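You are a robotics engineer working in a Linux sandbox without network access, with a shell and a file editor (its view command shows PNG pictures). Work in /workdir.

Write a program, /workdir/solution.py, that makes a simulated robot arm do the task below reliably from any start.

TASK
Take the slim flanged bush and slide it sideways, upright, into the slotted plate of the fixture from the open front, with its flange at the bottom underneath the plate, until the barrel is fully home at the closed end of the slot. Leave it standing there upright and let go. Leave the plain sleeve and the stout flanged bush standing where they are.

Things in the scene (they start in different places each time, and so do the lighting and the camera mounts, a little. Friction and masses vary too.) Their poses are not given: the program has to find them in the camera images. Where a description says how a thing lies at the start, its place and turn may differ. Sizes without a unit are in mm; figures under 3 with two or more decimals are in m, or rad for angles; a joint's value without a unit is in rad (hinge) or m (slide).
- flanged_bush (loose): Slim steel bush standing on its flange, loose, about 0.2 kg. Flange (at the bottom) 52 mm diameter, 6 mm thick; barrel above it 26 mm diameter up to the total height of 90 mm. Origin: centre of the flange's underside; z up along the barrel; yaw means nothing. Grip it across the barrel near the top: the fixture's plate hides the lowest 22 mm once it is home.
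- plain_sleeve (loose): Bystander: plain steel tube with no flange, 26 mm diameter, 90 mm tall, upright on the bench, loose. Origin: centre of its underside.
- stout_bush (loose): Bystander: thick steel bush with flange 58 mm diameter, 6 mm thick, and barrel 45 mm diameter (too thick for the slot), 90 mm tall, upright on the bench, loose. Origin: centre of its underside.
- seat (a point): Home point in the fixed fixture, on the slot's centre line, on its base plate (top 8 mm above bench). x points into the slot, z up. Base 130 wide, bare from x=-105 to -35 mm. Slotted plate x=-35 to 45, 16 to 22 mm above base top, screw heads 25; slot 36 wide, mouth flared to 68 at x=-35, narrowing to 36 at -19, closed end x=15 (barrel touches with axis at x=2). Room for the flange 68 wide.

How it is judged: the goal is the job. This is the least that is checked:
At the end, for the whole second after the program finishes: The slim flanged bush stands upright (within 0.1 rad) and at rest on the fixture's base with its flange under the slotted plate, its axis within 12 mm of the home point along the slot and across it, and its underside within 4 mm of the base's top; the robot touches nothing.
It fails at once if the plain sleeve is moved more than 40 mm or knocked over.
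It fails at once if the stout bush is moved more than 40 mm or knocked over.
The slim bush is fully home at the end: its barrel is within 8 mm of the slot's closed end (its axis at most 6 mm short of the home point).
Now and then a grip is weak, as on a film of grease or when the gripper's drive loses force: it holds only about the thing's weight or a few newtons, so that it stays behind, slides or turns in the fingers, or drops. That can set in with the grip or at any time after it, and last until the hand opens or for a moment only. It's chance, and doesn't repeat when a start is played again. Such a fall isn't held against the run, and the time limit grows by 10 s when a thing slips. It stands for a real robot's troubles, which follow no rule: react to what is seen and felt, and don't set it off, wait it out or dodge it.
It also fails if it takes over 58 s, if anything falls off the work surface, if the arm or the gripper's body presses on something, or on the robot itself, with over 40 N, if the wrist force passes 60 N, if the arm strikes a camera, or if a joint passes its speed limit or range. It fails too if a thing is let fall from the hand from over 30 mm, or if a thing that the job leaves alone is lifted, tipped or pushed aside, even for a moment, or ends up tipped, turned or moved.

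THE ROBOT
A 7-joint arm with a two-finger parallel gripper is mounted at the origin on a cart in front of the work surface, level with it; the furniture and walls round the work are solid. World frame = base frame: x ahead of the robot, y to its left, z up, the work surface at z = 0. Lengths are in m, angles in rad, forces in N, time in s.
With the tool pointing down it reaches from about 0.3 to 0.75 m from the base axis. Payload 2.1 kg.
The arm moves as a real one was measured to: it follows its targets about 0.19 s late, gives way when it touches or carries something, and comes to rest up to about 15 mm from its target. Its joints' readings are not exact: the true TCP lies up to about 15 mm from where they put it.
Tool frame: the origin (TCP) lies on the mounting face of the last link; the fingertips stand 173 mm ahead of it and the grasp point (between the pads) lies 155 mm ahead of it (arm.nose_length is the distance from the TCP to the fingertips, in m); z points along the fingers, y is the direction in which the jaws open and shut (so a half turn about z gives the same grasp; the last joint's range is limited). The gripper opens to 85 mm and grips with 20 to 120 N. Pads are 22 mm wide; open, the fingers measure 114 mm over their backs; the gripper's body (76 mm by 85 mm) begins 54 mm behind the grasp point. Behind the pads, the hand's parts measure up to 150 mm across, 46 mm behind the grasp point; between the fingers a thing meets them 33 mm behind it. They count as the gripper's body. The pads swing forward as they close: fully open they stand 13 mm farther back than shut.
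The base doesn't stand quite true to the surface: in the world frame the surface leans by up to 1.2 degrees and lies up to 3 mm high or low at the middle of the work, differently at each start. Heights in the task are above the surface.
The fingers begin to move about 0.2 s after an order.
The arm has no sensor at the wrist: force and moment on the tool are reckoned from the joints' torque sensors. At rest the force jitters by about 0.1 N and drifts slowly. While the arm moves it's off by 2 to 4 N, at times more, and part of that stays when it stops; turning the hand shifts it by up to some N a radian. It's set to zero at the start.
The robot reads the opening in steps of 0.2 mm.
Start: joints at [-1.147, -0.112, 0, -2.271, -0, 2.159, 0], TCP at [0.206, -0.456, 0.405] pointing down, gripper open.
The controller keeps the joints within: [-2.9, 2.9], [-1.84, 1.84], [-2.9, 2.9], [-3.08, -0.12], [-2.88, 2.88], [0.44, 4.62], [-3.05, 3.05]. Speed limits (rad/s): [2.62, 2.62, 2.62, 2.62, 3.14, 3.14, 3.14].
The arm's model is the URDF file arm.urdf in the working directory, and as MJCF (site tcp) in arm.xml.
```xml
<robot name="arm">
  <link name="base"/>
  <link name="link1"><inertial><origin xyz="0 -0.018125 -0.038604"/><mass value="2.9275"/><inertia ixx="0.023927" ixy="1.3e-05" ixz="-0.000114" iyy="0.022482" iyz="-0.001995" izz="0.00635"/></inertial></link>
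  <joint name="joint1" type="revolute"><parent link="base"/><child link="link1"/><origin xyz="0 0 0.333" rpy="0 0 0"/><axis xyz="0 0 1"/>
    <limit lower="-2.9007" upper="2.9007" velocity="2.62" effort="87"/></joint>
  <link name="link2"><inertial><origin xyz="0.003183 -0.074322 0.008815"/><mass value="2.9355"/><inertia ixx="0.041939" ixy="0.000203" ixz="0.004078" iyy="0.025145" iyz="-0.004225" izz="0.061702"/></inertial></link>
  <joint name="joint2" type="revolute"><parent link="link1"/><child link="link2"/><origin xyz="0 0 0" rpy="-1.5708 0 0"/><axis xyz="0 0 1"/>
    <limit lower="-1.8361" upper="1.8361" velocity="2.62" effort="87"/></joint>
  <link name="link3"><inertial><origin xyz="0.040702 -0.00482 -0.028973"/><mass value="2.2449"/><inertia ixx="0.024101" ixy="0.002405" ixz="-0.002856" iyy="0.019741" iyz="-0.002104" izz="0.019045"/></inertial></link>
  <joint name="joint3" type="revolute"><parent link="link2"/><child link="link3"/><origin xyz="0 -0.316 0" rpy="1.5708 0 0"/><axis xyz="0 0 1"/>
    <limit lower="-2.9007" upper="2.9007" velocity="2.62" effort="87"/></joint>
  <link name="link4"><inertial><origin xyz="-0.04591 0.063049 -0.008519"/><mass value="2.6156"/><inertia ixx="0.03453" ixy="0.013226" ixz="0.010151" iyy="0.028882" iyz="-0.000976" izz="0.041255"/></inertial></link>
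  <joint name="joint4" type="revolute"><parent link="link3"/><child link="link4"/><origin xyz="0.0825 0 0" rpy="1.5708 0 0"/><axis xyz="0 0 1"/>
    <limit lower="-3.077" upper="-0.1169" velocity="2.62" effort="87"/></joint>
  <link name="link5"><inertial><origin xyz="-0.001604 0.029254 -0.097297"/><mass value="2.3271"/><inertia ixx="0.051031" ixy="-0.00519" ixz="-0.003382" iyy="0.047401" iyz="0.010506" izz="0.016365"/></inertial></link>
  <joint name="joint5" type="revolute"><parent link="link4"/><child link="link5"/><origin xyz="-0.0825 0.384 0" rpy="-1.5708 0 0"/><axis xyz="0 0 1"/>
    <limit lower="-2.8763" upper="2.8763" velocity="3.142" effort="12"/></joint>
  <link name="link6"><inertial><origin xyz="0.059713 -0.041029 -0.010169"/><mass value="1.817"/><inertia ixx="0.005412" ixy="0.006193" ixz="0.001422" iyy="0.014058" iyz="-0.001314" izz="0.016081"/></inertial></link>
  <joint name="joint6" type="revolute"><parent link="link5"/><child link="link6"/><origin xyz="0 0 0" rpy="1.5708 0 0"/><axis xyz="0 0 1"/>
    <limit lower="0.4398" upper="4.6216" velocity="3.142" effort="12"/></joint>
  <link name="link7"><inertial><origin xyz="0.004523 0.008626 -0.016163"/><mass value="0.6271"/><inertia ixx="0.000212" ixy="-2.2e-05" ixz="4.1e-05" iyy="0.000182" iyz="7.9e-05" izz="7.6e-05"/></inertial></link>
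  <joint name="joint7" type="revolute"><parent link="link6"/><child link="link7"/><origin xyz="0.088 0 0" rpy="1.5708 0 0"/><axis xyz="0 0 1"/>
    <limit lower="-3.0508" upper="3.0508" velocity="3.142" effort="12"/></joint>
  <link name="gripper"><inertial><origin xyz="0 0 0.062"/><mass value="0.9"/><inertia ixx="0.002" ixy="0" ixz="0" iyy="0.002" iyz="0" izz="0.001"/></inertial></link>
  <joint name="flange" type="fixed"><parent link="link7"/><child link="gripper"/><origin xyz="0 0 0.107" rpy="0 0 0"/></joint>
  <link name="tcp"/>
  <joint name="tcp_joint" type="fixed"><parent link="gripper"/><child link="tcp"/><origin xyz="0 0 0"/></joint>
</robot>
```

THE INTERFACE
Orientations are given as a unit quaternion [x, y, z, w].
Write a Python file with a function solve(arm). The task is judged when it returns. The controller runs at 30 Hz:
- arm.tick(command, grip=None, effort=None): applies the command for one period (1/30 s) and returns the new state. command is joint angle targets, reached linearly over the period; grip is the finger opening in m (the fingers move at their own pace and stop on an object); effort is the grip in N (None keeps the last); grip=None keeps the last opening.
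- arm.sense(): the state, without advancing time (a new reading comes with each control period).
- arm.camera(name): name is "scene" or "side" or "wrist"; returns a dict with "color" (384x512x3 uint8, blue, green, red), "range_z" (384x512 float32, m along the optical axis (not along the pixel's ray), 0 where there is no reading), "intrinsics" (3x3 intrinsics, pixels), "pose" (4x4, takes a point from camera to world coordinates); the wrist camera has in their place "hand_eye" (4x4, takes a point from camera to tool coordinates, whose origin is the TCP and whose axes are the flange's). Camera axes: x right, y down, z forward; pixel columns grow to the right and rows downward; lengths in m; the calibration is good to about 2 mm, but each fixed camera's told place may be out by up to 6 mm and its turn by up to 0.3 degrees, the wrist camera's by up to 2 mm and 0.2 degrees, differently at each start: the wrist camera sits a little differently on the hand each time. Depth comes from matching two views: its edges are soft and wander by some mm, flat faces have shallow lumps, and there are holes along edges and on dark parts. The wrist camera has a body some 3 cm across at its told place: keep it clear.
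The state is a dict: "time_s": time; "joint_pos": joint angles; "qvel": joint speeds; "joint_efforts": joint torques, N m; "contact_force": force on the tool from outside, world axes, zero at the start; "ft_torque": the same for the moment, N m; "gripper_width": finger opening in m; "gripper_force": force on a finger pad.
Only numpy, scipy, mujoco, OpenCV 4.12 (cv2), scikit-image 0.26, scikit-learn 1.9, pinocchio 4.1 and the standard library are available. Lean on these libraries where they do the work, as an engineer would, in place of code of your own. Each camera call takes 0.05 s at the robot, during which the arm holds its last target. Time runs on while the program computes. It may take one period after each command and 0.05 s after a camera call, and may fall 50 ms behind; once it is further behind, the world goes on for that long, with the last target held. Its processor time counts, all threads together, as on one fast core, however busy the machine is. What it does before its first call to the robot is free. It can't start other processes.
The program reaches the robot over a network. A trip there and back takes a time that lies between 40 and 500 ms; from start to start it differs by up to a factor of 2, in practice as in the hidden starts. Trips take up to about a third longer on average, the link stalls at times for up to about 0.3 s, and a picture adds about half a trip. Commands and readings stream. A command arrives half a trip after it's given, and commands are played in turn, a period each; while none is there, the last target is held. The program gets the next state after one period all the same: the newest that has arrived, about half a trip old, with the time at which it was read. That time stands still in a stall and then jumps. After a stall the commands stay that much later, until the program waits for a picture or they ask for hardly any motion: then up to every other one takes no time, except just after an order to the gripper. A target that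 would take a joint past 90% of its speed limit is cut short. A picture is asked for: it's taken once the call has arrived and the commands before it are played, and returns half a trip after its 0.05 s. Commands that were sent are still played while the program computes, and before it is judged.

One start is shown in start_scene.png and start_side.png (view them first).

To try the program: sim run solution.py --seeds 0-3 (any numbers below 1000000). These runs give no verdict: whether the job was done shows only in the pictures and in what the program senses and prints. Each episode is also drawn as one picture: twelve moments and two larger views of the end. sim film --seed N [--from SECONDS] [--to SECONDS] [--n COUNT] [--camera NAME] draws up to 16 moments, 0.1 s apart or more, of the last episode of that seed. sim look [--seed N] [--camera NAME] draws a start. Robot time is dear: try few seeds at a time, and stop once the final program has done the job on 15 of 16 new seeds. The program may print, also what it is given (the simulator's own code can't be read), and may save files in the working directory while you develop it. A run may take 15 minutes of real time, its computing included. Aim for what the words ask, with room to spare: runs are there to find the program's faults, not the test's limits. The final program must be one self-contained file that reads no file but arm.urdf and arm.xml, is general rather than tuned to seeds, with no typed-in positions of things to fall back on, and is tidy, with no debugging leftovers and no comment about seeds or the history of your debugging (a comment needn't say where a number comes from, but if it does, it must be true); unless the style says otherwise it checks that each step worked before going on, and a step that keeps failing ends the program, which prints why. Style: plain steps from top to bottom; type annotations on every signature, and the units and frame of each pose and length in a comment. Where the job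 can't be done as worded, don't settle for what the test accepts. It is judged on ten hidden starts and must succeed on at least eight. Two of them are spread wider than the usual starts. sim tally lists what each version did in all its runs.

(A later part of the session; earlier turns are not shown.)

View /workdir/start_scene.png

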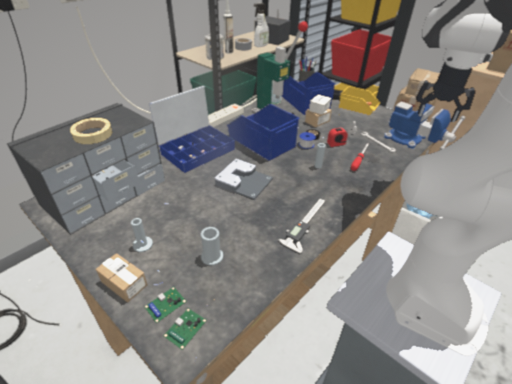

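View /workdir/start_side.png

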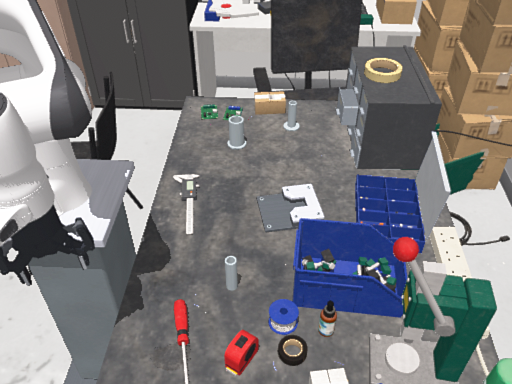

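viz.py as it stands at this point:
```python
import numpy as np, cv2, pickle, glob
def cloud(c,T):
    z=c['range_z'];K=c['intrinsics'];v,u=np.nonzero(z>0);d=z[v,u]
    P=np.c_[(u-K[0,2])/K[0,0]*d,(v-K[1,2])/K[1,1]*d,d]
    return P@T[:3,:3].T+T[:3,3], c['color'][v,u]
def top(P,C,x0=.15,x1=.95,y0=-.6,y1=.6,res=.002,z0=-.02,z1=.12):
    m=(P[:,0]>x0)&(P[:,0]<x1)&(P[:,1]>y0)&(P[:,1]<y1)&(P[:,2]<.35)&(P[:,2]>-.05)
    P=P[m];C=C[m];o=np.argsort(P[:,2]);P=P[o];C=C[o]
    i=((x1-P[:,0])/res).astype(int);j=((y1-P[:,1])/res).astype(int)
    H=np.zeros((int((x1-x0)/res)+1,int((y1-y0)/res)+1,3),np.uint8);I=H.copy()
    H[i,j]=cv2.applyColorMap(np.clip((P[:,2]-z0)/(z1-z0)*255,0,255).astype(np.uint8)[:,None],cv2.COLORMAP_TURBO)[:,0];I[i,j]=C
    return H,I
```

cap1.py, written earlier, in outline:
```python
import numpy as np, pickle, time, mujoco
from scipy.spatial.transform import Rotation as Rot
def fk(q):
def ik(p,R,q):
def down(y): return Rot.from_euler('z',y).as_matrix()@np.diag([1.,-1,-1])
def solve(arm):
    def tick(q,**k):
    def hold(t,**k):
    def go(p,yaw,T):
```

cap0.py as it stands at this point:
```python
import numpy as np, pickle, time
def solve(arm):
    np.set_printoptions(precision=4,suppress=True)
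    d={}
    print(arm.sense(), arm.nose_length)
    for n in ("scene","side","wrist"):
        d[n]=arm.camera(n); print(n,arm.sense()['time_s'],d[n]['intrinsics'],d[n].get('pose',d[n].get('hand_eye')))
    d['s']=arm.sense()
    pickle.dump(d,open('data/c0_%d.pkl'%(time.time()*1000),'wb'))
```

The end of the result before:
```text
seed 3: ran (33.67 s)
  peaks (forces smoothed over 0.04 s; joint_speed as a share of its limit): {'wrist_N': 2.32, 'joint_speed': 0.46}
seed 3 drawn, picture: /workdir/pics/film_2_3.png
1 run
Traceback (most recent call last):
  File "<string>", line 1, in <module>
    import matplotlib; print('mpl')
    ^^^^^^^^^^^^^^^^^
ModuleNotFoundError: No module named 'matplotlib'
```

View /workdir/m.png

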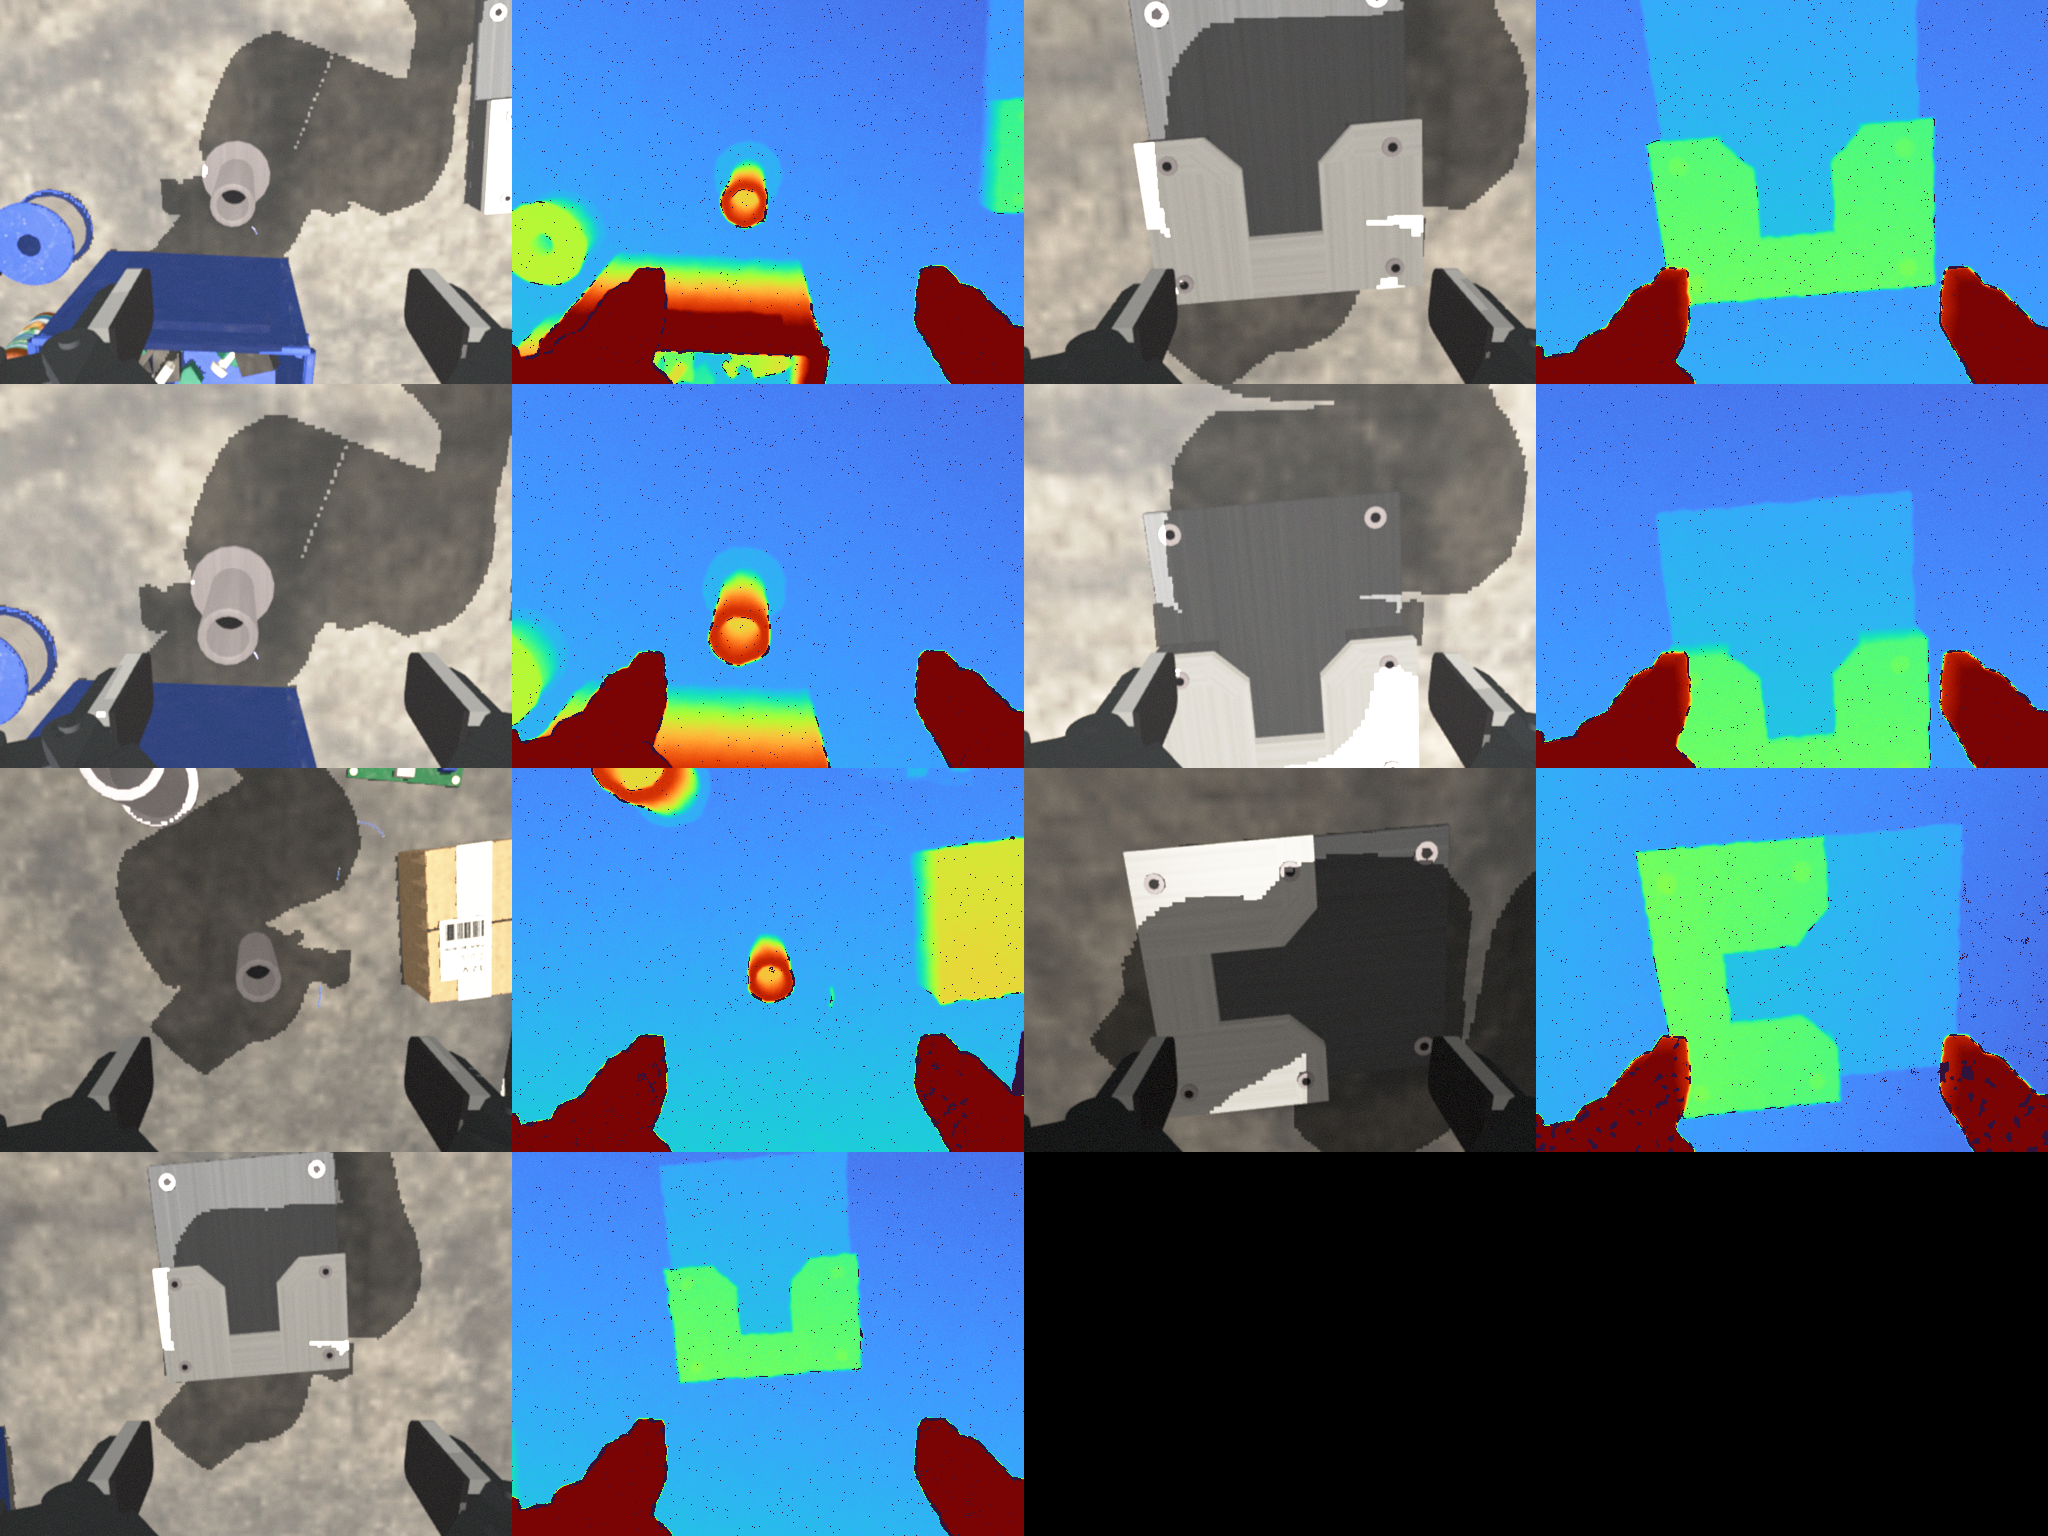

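```bash
cd /workdir; cat > an1.py <<'E'
from viz import *
from cap1 import fk,Rot
np.set_printoptions(precision=1,suppress=True,linewidth=200,floatmode='fixed')
log,pics=pickle.load(open('data/c1.pkl','rb'))
g=lambda T:T[:3,3]+.155*T[:3,2]
for i in range(0,len(log),8):
    q,s=log[i];A=fk(q);B=fk(s['joint_pos'])
    print(i,'%.2f'%s['time_s'],g(A)*1e3,'e',(g(B)-g(A))*1e3,'dq',(s['joint_pos']-q)*1e3,'F',s['contact_force'])
for c in pics:
    P,C=cloud(c,c['T']@c['hand_eye']);m=np.abs(P[:,2]-np.percentile(P[:,2],25))<.008
    for t in (.004,.003,.002,.002,.002,.002):
        A=np.c_[P[:,:2]-g(c['T'])[:2],np.ones(len(P))];w=np.linalg.lstsq(A[m],P[m,2],rcond=None)[0];h=P[:,2]-A@w;m=np.abs(h)<t
    print(c['n'],w*1e3,'sd',h[m].std()*1e3)
    if 'fix' in c['n']:
        k=(h>.026)&(h<.034);print('  ',np.median(h[k]),np.median(h[(h>.005)&(h<.011)]),cv2.minAreaRect((P[k,:2]*1e3).astype('f')))
    else:
        k=(h>.085)&(h<.1)&(np.linalg.norm(A[:,:2],axis=1)<.035);print('  ',np.percentile(h[k],[50,90])*1e3,P[k].mean(0)*1e3)
    Q,_=cloud(c,c['hand_eye']);k=(Q[:,2]<.158)&(Q[:,2]>.135)&(np.abs(Q[:,0])<.008)
    print('  pads',np.median(Q[k&(Q[:,1]>0),1]),np.median(Q[k&(Q[:,1]<0),1]))
E
python an1.py
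```

```text
0 0.00 [ 205.9 -456.1  250.6] e [-0.0 -0.0  0.0] dq [-0.0 -1.3  0.0 -1.9 -0.0  2.6  0.0] F [0.0 0.0 0.0]
8 0.23 [ 215.4 -449.7  249.2] e [-9.5 -6.4  1.3] dq [-22.7   2.5  -0.0   6.0  -0.0  -1.6   7.9] F [-0.2  0.0  0.0]
16 0.50 [ 256.5 -421.9  243.4] e [-45.3 -31.7   7.2] dq [-110.8    9.6    0.4   30.0   -0.0  -18.5   40.0] F [-1.7 -2.8 -0.6]
24 0.76 [ 329.7 -372.5  233.1] e [-86.6 -62.5  15.2] dq [-218.2  -14.1    3.3   26.7   -0.0  -44.1   77.4] F [-3.1 -2.2 -2.4]
32 1.03 [ 417.7 -313.1  220.6] e [-106.2  -72.4   20.8] dq [-257.7  -97.7   10.0  -55.2    0.0  -49.8  113.5] F [-1.5 -2.3 -2.6]
40 1.29 [ 496.6 -259.8  209.4] e [-106.2  -62.5   20.4] dq [-221.9 -179.3   14.0 -166.8    0.0  -12.5  142.8] F [-1.5 -0.3 -2.3]
48 1.57 [ 546.6 -226.1  202.3] e [-75.3 -35.9  16.8] dq [-129.7 -168.7   14.5 -179.0    0.1   12.5  124.1] F [-3.2 -0.0 -0.6]
56 1.83 [ 562.6 -215.3  200.1] e [-31.7  -8.8   8.8] dq [ -48.7  -88.8   14.5 -101.3    0.1   20.1   69.4] F [-2.3 -0.6 -2.0]
64 2.09 [ 563.0 -215.0  200.0] e [-4.7  4.2  1.9] dq [-11.1 -26.2  14.5 -34.8   0.1  20.3  28.6] F [-2.1 -0.6 -2.8]
72 2.36 [ 563.0 -215.0  200.0] e [-0.5  2.5  1.1] dq [ -9.0 -13.9  12.4 -20.3   0.1  20.3  15.5] F [-3.8 -0.1 -2.1]
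80 2.63 [ 563.0 -215.0  200.0] e [-0.4  1.8  1.5] dq [ -9.0 -13.9  11.3 -19.4   0.1  20.3  13.5] F [-3.3 -0.3 -2.3]
88 3.17 [ 563.0 -215.0  198.8] e [-0.4  1.8  2.8] dq [ -9.0 -15.5  11.3 -18.1   0.1  17.5  13.4] F [-3.3 -0.2 -2.4]
96 3.44 [ 563.0 -215.0  179.4] e [-0.4  1.8 22.1] dq [ -9.0 -40.7  11.4  -0.2   0.1 -25.7  13.4] F [-3.3 -0.7 -2.2]
104 3.71 [ 563.0 -215.0  148.6] e [-2.0  2.5 44.3] dq [ -9.0 -71.1  11.3  22.1   0.1 -91.9  13.4] F [-3.9 -0.5 -1.1]
112 3.98 [ 563.0 -215.0  135.2] e [-0.5  2.0 28.6] dq [ -9.0 -44.2  11.3  18.5   0.1 -67.7  13.4] F [-1.9  1.1 -0.8]
120 4.24 [ 563.0 -215.0  135.0] e [-0.5  2.0  4.3] dq [ -9.0  -3.8  11.3  10.0   0.1 -25.1  13.3] F [-2.0 -0.1 -0.7]
128 4.52 [ 563.0 -215.0  135.0] e [-0.2  2.0  2.2] dq [ -9.0   0.3  11.3  10.0   0.1 -21.1  13.3] F [-3.6 -0.5 -0.5]
136 4.78 [ 563.0 -215.0  135.0] e [-0.2  2.0  2.3] dq [ -9.0   0.3  11.4  10.0   0.1 -20.9  13.3] F [-3.6 -0.4 -0.4]
144 5.33 [ 563.0 -215.0  140.9] e [-0.2  1.9 -3.7] dq [-9.0  9.8 11.4  6.9  0.1 -8.3 13.3] F [-3.4 -0.2 -0.4]
152 5.60 [ 563.0 -215.0  181.5] e [ -0.0   1.9 -43.9] dq [ -9.0  68.9  11.3 -21.6   0.1  79.9  13.3] F [-3.3 -0.5 -1.3]
160 5.86 [ 563.0 -215.0  200.0] e [  5.1  -0.1 -39.8] dq [ -9.0  62.1  11.4 -24.3   0.1  95.1  13.1] F [-2.4 -1.3 -4.3]
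168 6.12 [ 563.1 -207.0  200.0] e [ 6.0 -8.6 -1.5] dq [-21.5  13.5  11.3   9.9   0.1  24.0   0.7] F [-2.4  0.9 -1.5]
176 6.39 [ 563.7 -163.3  200.0] e [  5.5 -49.8   1.9] dq [-87.9  43.1  11.3  61.1   0.1   2.9 -69.7] F [-2.0 -0.8 -1.2]
184 6.66 [564.8 -76.4 200.0] e [   8.1 -108.0   -2.3] dq [-188.6   85.2   11.4  110.1    0.1  -14.9 -188.7] F [-2.5 -2.8 -0.8]
192 6.92 [566.3  39.7 200.0] e [   9.5 -145.4   -3.0] dq [-263.3   55.2   11.4   68.7    0.0  -17.2 -268.4] F [-2.9 -2.2 -2.5]
200 7.19 [567.9 159.2 200.0] e [   6.8 -150.0   -0.4] dq [-270.4  -36.5   12.7  -50.2    0.1    6.2 -277.6] F [-1.3 -1.3 -2.1]
208 7.47 [569.1 255.4 200.0] e [  -5.2 -120.7    2.5] dq [-201.9 -127.4   14.1 -175.2    0.1   48.5 -209.7] F [-1.8 -1.4 -2.6]
216 7.72 [569.8 310.2 200.0] e [ -7.7 -95.4   5.0] dq [-148.0 -154.5   14.2 -218.3    0.1   84.3 -154.6] F [-2.5 -3.1 -1.7]
224 7.99 [570.0 324.9 200.0] e [ -6.2 -40.7   4.5] dq [ -65.6  -93.8   14.2 -134.8    0.1   64.7  -70.2] F [-4.1  0.3 -1.9]
232 8.26 [570.0 325.0 200.0] e [-4.4 -3.4  2.0] dq [-15.5 -33.1  14.2 -50.4   0.1  38.7 -20.3] F [-2.5 -0.8 -2.1]
240 8.53 [570.0 325.0 200.0] e [-0.1 -1.4  1.1] dq [-12.1 -17.2  10.2 -28.4   0.1  31.4 -16.3] F [-3.1 -0.7 -2.6]
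248 8.79 [570.0 325.0 200.0] e [ 0.6 -2.0  1.5] dq [-12.1 -17.0   9.0 -26.9   0.1  30.1 -16.3] F [-2.6  0.5 -2.8]
256 9.34 [569.9 322.1 200.0] e [0.7 0.9 1.5] dq [ -8.3 -12.4   9.0 -19.8   0.1  27.6 -12.4] F [-3.1  0.4 -3.0]
264 9.60 [568.7 286.4 200.0] e [ 2.1 36.1  1.5] dq [39.6 40.7  8.1 60.7  0.1  0.2 35.5] F [-3.3  0.8 -2.5]
272 9.87 [566.2 207.9 200.0] e [ 9.7 97.4 -1.0] dq [136.9 133.1  -1.3 190.9   0.1 -44.8 140.6] F [-2.6  2.1 -2.0]
280 10.14 [563.1 114.6 200.0] e [ 15.5 119.3  -3.7] dq [191.0 151.9  -7.5 209.9   0.1 -71.1 196.6] F [-2.5  1.0 -1.1]
288 10.41 [560.8  45.2 200.0] e [16.2 89.6 -1.5] dq [161.2  94.7 -11.9 130.8   0.0 -52.1 167.3] F [-2.6  1.7 -2.5]
296 10.68 [560.0  20.7 200.0] e [ 9.5 33.1 -0.3] dq [ 70.2  42.3 -12.6  60.5   0.0 -34.0  76.6] F [-2.5 -1.2 -2.8]
304 10.94 [560.0  20.0 200.0] e [ 4.9 -0.5  0.1] dq [ 11.7  22.7 -12.6  34.5   0.0 -27.0  15.9] F [-2.1  0.3 -1.1]
312 11.21 [560.0  20.0 200.0] e [ 4.1 -0.9 -0.1] dq [  8.7  20.4 -10.2  30.9   0.0 -25.4  11.0] F [-1.4 -0.1 -1.6]
320 11.47 [560.0  20.0 200.0] e [ 4.0 -0.3 -0.2] dq [  8.7  20.4  -9.2  30.8   0.0 -25.3  11.1] F [-2.0 -0.2 -2.3]
328 12.02 [560.0  20.0 198.1] e [ 4.0 -0.3  1.8] dq [  8.6  17.8  -9.2  32.7   0.0 -29.8  11.1] F [-2.2 -0.3 -2.4]
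336 12.28 [560.0  20.0 168.3] e [ 4.1 -0.3 31.2] dq [  8.7 -26.2  -9.2  57.6   0.1 -97.8  11.0] F [-1.5 -0.3 -2.0]
344 12.55 [560.0  20.0 121.0] e [ 1.6 -0.4 64.5] dq [   8.6 -100.6   -9.2   51.7    0.1 -156.3   11.0] F [-2.8  0.9 -0.1]
352 12.81 [560.0  20.0 100.3] e [-0.9 -0.6 41.1] dq [  8.7 -77.4  -9.2  15.0   0.1 -94.8  11.0] F [-2.8  0.1  1.1]
360 13.07 [560.0  20.0 100.0] e [-1.9 -0.7  4.5] dq [  8.7  -8.3  -9.2   5.2   0.1 -24.8  11.0] F [-2.4 -0.4 -2.1]
368 13.35 [560.0  20.0 100.0] e [-1.8 -0.7  0.6] dq [  8.6  -0.1  -9.2   5.3   0.1 -17.4  11.0] F [-2.5 -0.4 -1.2]
376 13.62 [560.0  20.0 100.0] e [-1.8 -0.7  0.6] dq [  8.7  -0.1  -9.2   5.3   0.1 -17.2  11.0] F [-2.6 -0.2 -1.3]
384 14.17 [559.6  20.0 100.0] e [-1.4 -0.7  0.6] dq [  8.6   0.8  -9.2   6.6   0.1 -17.7  11.0] F [-2.6  0.0 -1.4]
392 14.43 [555.0  20.0 100.0] e [ 3.2 -0.7  0.6] dq [  8.3  11.8  -9.2  23.8   0.1 -23.8  10.7] F [-2.4  0.1 -1.4]
400 14.69 [543.5  20.0 100.0] e [14.7 -0.7  0.6] dq [  7.6  39.0  -9.2  65.7   0.1 -38.6   9.9] F [-2.6  0.1 -1.4]
408 14.97 [527.2  20.0 100.0] e [25.6 -0.9 -2.2] dq [  6.4  71.2  -9.0 105.9   0.1 -49.0   8.8] F [-2.3  0.2 -2.1]
416 15.23 [510.2  20.0 100.0] e [28.3 -0.9 -3.4] dq [  5.2  80.8  -8.3 114.7   0.1 -49.8   7.5] F [-1.0 -1.1 -0.6]
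424 15.49 [497.2  20.0 100.0] e [24.6 -1.0 -3.0] dq [  4.2  71.6  -7.5 100.1   0.1 -44.9   6.5] F [-0.6 -0.8 -3.0]
432 15.77 [490.9  20.0 100.0] e [15.2 -1.2 -2.6] dq [  3.6  48.6  -6.8  66.7   0.1 -34.6   6.0] F [ 1.5 -0.1 -1.8]
440 16.02 [490.0  20.0 100.0] e [ 7.1 -1.3 -1.9] dq [  3.6  27.8  -6.5  38.4   0.1 -26.7   5.9] F [-0.9 -1.3 -1.6]
448 16.29 [490.0  20.0 100.0] e [ 4.2 -1.4 -1.3] dq [  3.6  19.1  -6.4  27.8   0.1 -24.1   5.9] F [-1.4 -1.1 -1.2]
456 16.56 [490.0  20.0 100.0] e [ 4.0 -1.4 -1.2] dq [  3.6  18.6  -6.4  27.2   0.1 -23.9   5.9] F [-1.6 -1.2 -1.3]
464 17.10 [490.0  20.0 100.0] e [ 4.1 -1.4 -1.2] dq [  3.6  18.6  -6.4  27.2   0.1 -23.8   5.9] F [-1.3 -1.3 -1.4]
472 17.38 [490.4  20.0 100.0] e [ 3.6 -1.4 -1.2] dq [  3.6  17.6  -6.4  25.8   0.1 -23.4   6.0] F [-1.2 -1.2 -1.2]
480 17.63 [493.0  20.0 100.0] e [ 1.1 -1.4 -1.2] dq [  3.8  11.6  -6.4  17.2   0.1 -20.7   6.2] F [-1.1 -1.4 -1.2]
488 17.91 [498.5  20.0 100.0] e [-4.2 -1.4 -1.1] dq [  4.3  -1.6  -6.4  -1.8   0.1 -14.1   6.6] F [-1.4 -0.8 -1.3]
496 18.17 [507.1  20.0 100.0] e [-12.1  -1.4  -0.7] dq [  4.9 -21.8  -6.4 -30.4   0.1  -3.7   7.3] F [-1.1 -1.3 -1.1]
504 18.43 [517.8  20.0 100.0] e [-16.9  -1.1   3.3] dq [  5.8 -46.6  -6.4 -56.4   0.1   8.3   8.1] F [-1.6 -2.4 -2.0]
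512 18.70 [529.4  20.0 100.0] e [-18.4  -0.8   5.4] dq [  6.6 -59.1  -6.4 -71.8   0.1  21.9   9.0] F [-3.6  0.8 -1.9]
520 18.97 [540.4  20.0 100.0] e [-16.9  -0.3   4.6] dq [  7.4 -57.0  -6.4 -75.2   0.1  35.4   9.7] F [-3.0 -0.2 -1.6]
528 19.24 [549.6  20.0 100.0] e [-13.2   0.1   3.9] dq [  8.0 -49.3  -6.4 -69.4   0.1  43.4  10.3] F [-4.1 -0.6 -0.3]
536 19.50 [555.9  20.0 100.0] e [-9.9  0.5  3.7] dq [  8.4 -41.1  -6.4 -57.9   0.1  40.1  10.7] F [-3.0 -1.5 -2.0]
544 19.77 [559.2  20.0 100.0] e [-5.6  0.8  3.5] dq [  8.6 -30.3  -6.4 -42.3   0.1  35.1  11.0] F [-2.2 -0.7 -1.2]
552 20.03 [560.0  20.0 100.0] e [-1.9  0.9  3.1] dq [  8.6 -20.5  -6.4 -28.5   0.1  30.6  11.0] F [-2.9  1.2 -0.1]
560 20.30 [560.0  20.0 100.0] e [-0.1  1.0  2.8] dq [  8.7 -15.7  -6.4 -21.9   0.1  28.6  11.0] F [-3.7  0.2 -0.7]
568 20.57 [560.0  20.0 100.0] e [0.1 1.0 2.7] dq [  8.7 -15.1  -6.4 -21.1   0.1  28.4  11.0] F [-3.9  0.3 -1.0]
576 20.84 [560.0  20.0  99.9] e [0.1 1.0 2.8] dq [  8.7 -15.3  -6.4 -21.1   0.1  28.2  11.0] F [-3.8  0.3 -1.2]
584 21.10 [560.0  20.0  98.2] e [0.1 1.0 4.6] dq [  8.7 -18.7  -6.4 -20.7   0.1  24.4  11.0] F [-4.0  0.3 -0.9]
592 21.38 [560.0  20.0  94.0] e [-0.3  1.0  7.9] dq [  8.7 -25.4  -6.4 -19.9   0.1  15.3  11.0] F [-3.0 -0.6 -0.6]
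600 21.63 [560.0  20.0  89.2] e [-1.5  0.9  9.7] dq [  8.7 -29.7  -6.4 -19.0   0.1   4.8  11.0] F [-2.4 -0.7 -0.5]
608 21.91 [560.0  20.0  85.9] e [-2.9  0.9  8.4] dq [  8.7 -27.2  -6.4 -17.1   0.1  -2.4  11.0] F [-1.2  0.0  0.4]
616 22.17 [560.0  20.0  85.0] e [-3.8  0.8  5.6] dq [  8.7 -21.1  -6.4 -15.1   0.1  -4.3  11.0] F [-1.7 -0.7 -0.9]
624 22.43 [560.0  20.0  85.0] e [-4.0  0.8  4.1] dq [  8.7 -17.4  -6.4 -13.6   0.1  -4.3  11.0] F [-1.8  0.2  0.3]
632 22.70 [560.0  20.0  85.0] e [-3.8  0.8  4.1] dq [  8.7 -17.1  -6.4 -13.2   0.1  -4.3  11.0] F [-1.9  0.1  0.1]
640 22.97 [560.0  20.0  85.2] e [-3.8  0.8  4.0] dq [  8.7 -16.8  -6.4 -13.1   0.1  -3.9  11.0] F [-1.6 -0.0  0.2]
648 23.24 [560.0  20.0  87.2] e [-3.8  0.8  1.9] dq [  8.7 -12.6  -6.4 -13.4   0.1   0.5  11.0] F [-1.6  0.4  0.0]
656 23.50 [560.0  20.0  91.6] e [-3.1  0.9 -1.9] dq [  8.7  -3.8  -6.4 -12.7   0.1   9.9  11.0] F [-1.4 -0.2 -1.0]
664 23.77 [560.0  20.0  96.3] e [-1.1  0.9 -5.2] dq [ 8.6  5.8 -6.4 -9.8  0.1 20.4 11.0] F [-3.0  0.2 -1.1]
672 24.04 [560.0  20.0  99.4] e [ 1.6  1.0 -6.2] dq [ 8.7 11.8 -6.4 -5.2  0.1 27.0 11.0] F [-2.6  0.0 -1.0]
680 24.30 [560.0  20.0 100.0] e [ 3.4  1.1 -5.0] dq [ 8.7 11.9 -6.4 -2.4  0.1 28.4 11.0] F [-3.8  0.8 -1.5]
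688 24.57 [560.0  20.0 100.0] e [ 4.0  1.1 -3.7] dq [ 8.7  9.5 -6.4 -2.3  0.1 28.4 11.0] F [-3.2  0.5 -1.9]
696 24.83 [560.0  20.0 100.0] e [ 4.0  1.1 -3.6] dq [ 8.6  9.4 -6.4 -2.3  0.1 28.4 11.0] F [-3.0  0.4 -1.8]
704 25.10 [560.0  20.3 100.0] e [ 4.0  0.9 -3.6] dq [ 8.1  9.3 -6.4 -2.3  0.1 28.4 10.5] F [-3.0  0.5 -1.8]
712 25.37 [560.0  22.7 100.0] e [ 4.0 -1.5 -3.6] dq [ 3.9  9.1 -6.4 -2.7  0.1 28.5  6.2] F [-2.8  0.5 -1.7]
720 25.63 [560.0  27.2 100.0] e [ 4.0 -6.0 -3.6] dq [-4.2  8.6 -6.3 -3.4  0.1 28.8 -1.8] F [-3.0  0.2 -2.0]
728 25.91 [560.0  31.9 100.0] e [ 3.9 -8.2 -3.6] dq [-12.0   8.1  -2.8  -4.3   0.1  29.1 -10.1] F [-2.3 -0.9 -1.0]
736 26.18 [560.0  34.6 100.0] e [ 3.7 -6.5 -3.6] dq [-10.2   7.7  -1.6  -4.9   0.1  29.3 -14.9] F [-1.4 -0.1 -1.9]
744 26.43 [560.0  35.0 100.0] e [ 3.7 -3.8 -3.5] dq [ -5.4   7.6  -1.6  -4.7   0.1  29.4 -15.7] F [-2.0 -0.7 -1.8]
752 26.70 [560.0  35.0 100.0] e [ 3.7 -3.0 -3.4] dq [ -4.0   7.6  -1.6  -4.6   0.1  29.4 -15.7] F [-2.0 -0.3 -1.9]
760 26.98 [560.0  35.0 100.0] e [ 3.7 -3.0 -3.4] dq [ -4.0   7.6  -1.6  -4.6   0.1  29.4 -15.7] F [-1.7 -0.6 -1.7]
768 27.24 [560.0  34.6 100.0] e [ 3.7 -2.6 -3.4] dq [ -3.2   7.7  -1.6  -4.5   0.1  29.3 -14.9] F [-1.7 -0.6 -2.0]
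776 27.51 [560.0  31.9 100.0] e [ 3.7  0.1 -3.4] dq [  1.6   8.1  -1.6  -3.9   0.1  29.1 -10.1] F [-1.7 -0.3 -2.0]
784 27.77 [560.0  27.2 100.0] e [ 3.7  4.8 -3.4] dq [ 9.9  8.6 -1.6 -3.0  0.1 28.8 -1.8] F [-1.7 -0.6 -2.1]
792 28.04 [560.0  22.7 100.0] e [ 3.8  7.9 -3.4] dq [15.4  9.1 -1.6 -2.3  0.1 28.5  6.2] F [-2.5  0.2 -1.9]
800 28.31 [560.0  20.3 100.0] e [ 4.0  5.5 -3.4] dq [11.1  9.3 -1.6 -1.9  0.1 28.4 10.5] F [-1.5  0.1 -2.1]
808 28.57 [560.0  20.0 100.0] e [ 4.2  2.9 -3.4] dq [ 6.6  9.4 -1.6 -1.9  0.1 28.4 11.0] F [-1.1  0.8 -2.2]
816 28.83 [560.0  20.0 100.0] e [ 4.2  2.4 -3.4] dq [ 5.7  9.4 -1.6 -1.9  0.1 28.4 11.0] F [-1.0  1.3 -2.2]
824 29.11 [560.0  20.0 100.0] e [ 4.2  2.4 -3.4] dq [ 5.7  9.4 -1.6 -1.9  0.1 28.4 11.0] F [-0.8  1.4 -1.9]
832 29.38 [559.2  20.0 100.0] e [ 4.9  2.4 -3.4] dq [ 5.7 11.2 -1.6  1.0  0.1 27.4 41.1] F [-1.1  1.1 -2.1]
840 29.64 [555.1  20.0 100.0] e [ 9.0  2.4 -3.4] dq [  5.4  21.0  -1.6  16.2   0.1  21.9 186.0] F [-1.1  1.4 -1.9]
848 29.91 [547.3  20.0 100.0] e [16.9  2.4 -3.3] dq [  4.9  39.3  -1.6  44.9   0.1  11.8 370.6] F [-1.3 -0.1 -0.2]
856 30.18 [537.5  20.0 100.0] e [22.2  2.3 -3.6] dq [  4.2  54.2  -1.6  67.7   0.1  -0.5 488.9] F [-1.6 -0.4 -0.9]
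864 30.43 [528.4  20.0 100.0] e [21.1  1.8 -3.5] dq [  3.6  55.3  -1.6  71.3   0.1 -11.6 494.9] F [-0.7 -1.9 -2.1]
872 30.71 [522.3  20.0 100.0] e [15.7  1.4 -2.9] dq [  3.1  44.9  -1.6  59.5   0.1 -18.7 354.8] F [-1.6 -1.5 -0.1]
880 30.97 [520.1  20.0 100.0] e [ 9.5  1.1 -2.3] dq [  3.0  31.6  -1.6  42.8   0.1 -21.3 174.3] F [-1.7 -2.1 -0.6]
888 31.23 [520.0  20.0 100.0] e [ 5.1  0.9 -1.8] dq [  3.0  21.5  -1.6  30.0   0.1 -21.4  43.9] F [-1.6 -3.3 -1.4]
896 31.50 [520.0  20.0 100.0] e [ 4.2  0.8 -1.6] dq [  3.0  19.1  -1.6  27.3   0.1 -21.4  16.2] F [-1.8 -2.3 -1.8]
904 31.77 [520.0  20.0 100.0] e [ 4.2  0.8 -1.6] dq [  3.0  19.1  -1.6  27.2   0.1 -21.4  13.4] F [-1.9 -2.6 -1.8]
bush [ 35.7 -18.5   4.5] sd 0.7282133886530113
   [89.3 90.7] [ 563.9 -234.0   93.8]
  pads 0.04280741424642452 -0.0431321871553804
bush low [ 36.0 -17.6   4.4] sd 0.6848257656718043
   [89.6 90.8] [ 563.4 -232.2   93.9]
  pads 0.04287432119299636 -0.04305213436847368
sleeve [47.2  0.6  8.1] sd 0.7202118219574153
   [89.5 90.8] [574.7 318.9  97.3]
  pads 0.042778734835807304 -0.04312826911883364
fix [ 42.4 -10.3   5.3] sd 0.7138679229683398
   0.030280676271001318 0.00818001722822775 ((611.619140625, 3.2806243896484375), (199.8529815673828, 387.4599304199219), 6.618629455566406)
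  pads 0.042714200258521975 -0.04311519775744806
fix low [42.4 -7.6  5.1] sd 0.6548928426601057
   0.03028370819240346 0.008210685369390921 ((567.9169311523438, 10.442100524902344), (247.45260620117188, 129.29798889160156), 86.93309020996094)
  pads 0.04283038822452601 -0.043130217278331065
fix back [42.3 -6.0  3.2] sd 0.6697591141048939
   0.030218357372603633 0.008201181160425413 ((540.6022338867188, 2.0775833129882812), (241.6579132080078, 73.45767211914062), 88.10343170166016)
  pads 0.0426882264594341 -0.04304260548333161
fix side [44.5 -4.0  4.1] sd 0.6600105947758762
   0.030284749629532065 0.008197823133742503 ((527.2127685546875, 25.803234100341797), (157.13563537597656, 247.14695739746094), 85.06369018554688)
  pads 0.04279392821413447 -0.043149657611009876
```

```bash
cd /workdir; cat > cap0.py <<'E'
import pickle, time
def solve(arm):
    d={n:arm.camera(n) for n in ("scene","side")}
    f='data/c0_%d.pkl'%(time.time()*1e6)
    print(f,arm.sense()['time_s'])
    pickle.dump(d,open(f,'wb'))
E
sim run cap0.py --seeds 4-14 | grep -v -e peaks -e printed
python -c "
from viz import *
r=[]
for f in sorted(glob.glob('data/c0*')):
    d=pickle.load(open(f,'rb'));Ps=[];Cs=[]
    for n in ('scene','side'):
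        P,C=cloud(d[n],d[n]['pose']);k=(P[:,0]>.3)&(P[:,0]<.75)&(abs(P[:,1])<.45);m=k&(abs(P[:,2])<.03);A=np.c_[P[:,:2],np.ones(len(P))]
        for t in (.01,.006,.004,.004):
            w=np.linalg.lstsq(A[m],P[m,2],rcond=None)[0];h=P[:,2]-A@w;m=k&(abs(h)<t)
        print(n,w.round(4),h[m].std().round(4),end=' ');P[:,2]=h;Ps.append(P);Cs.append(C)
    P=np.vstack(Ps);k=(P[:,0]>.6)&(P[:,0]<.75)&(P[:,1]<-.17)&(P[:,1]>-.3);print(P[k,2].max(),P[(P[:,0]>.7)&(P[:,0]<.82)&(P[:,1]>.15)&(P[:,1]<.5),2].max())
    r.append(top(P,np.vstack(Cs),z0=-.01,z1=.1)[0])
cv2.imwrite('m.png',np.vstack([np.hstack(r[i:i+3]) for i in range(0,12,3)]))"
```

View /workdir/m.png

```text
seed 4: ran (1.9 s)
    data/c0_1799217026613405.pkl 0.5167
seed 5: ran (1.77 s)
    data/c0_1799217026352325.pkl 0.4083
seed 6: ran (1.97 s)
    data/c0_1799217026453399.pkl 0.5833
seed 7: ran (1.9 s)
    data/c0_1799217026586344.pkl 0.5167
seed 8: ran (1.99 s)
    data/c0_1799217032379502.pkl 0.6
seed 9: ran (1.92 s)
    data/c0_1799217032360057.pkl 0.5417
seed 10: ran (2.02 s)
    data/c0_1799217032721515.pkl 0.625
seed 11: ran (1.86 s)
    data/c0_1799217032045410.pkl 0.4833
seed 12: ran (2.08 s)
    data/c0_1799217036853634.pkl 0.675
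seed 13: ran (2.04 s)
    data/c0_1799217037537241.pkl 0.6333
seed 14: ran (2.07 s)
    data/c0_1799217037689825.pkl 0.6583
11 run
scene [ 0.0221  0.0031 -0.0125] 0.0017 side [ 0.0196  0.0009 -0.0205] 0.002 0.1261922955819545 0.25113133596453874
scene [-0.0012  0.0151  0.0006] 0.0017 side [ 0.002   0.0197 -0.0001] 0.002 0.1239645196049806 0.2480871938689987
scene [-0.0135  0.0033  0.012 ] 0.0017 side [-0.0095  0.0032  0.0054] 0.0019 0.12395217390024743 0.2467863058634089
scene [ 0.0073  0.0173 -0.0043] 0.0017 side [ 0.0088  0.0157 -0.0037] 0.0019 0.12327129620371123 0.24653979396023012
scene [-0.0154 -0.0047  0.0126] 0.0017 side [-0.0126 -0.0008  0.0055] 0.002 0.12427166791265064 0.2485016632985378
scene [ 0.0057 -0.0079 -0.0041] 0.0017 side [ 0.0083 -0.0047 -0.0056] 0.0019 0.1258509599683708 0.2478578618613487
scene [-0.0115 -0.0029  0.0063] 0.0017 side [-0.0147 -0.0028  0.0101] 0.002 0.12299142196923096 0.24759036051952799
scene [-0.0028 -0.0041  0.0068] 0.0018 side [-0.0098 -0.0051  0.0032] 0.0019 0.12383569671993493 0.24594350046561278
scene [-0.0125  0.0106  0.0084] 0.0017 side [-0.0158  0.0112  0.0142] 0.002 0.12594275067582653 0.24850637354873917
scene [ 0.0154 -0.0123 -0.0066] 0.0018 side [ 0.0127 -0.0107 -0.0094] 0.002 0.12336947230546884 0.2499499214016409
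scene [-0.0093  0.0044  0.0054] 0.0017 side [-0.0169  0.0057  0.0103] 0.002 0.12462008655646077 0.25079033985037474
scene [ 0.0116 -0.0044 -0.0024] 0.0017 side [ 0.0078 -0.0077 -0.0079] 0.0019 0.12338166626474233 0.24900380647899492
```

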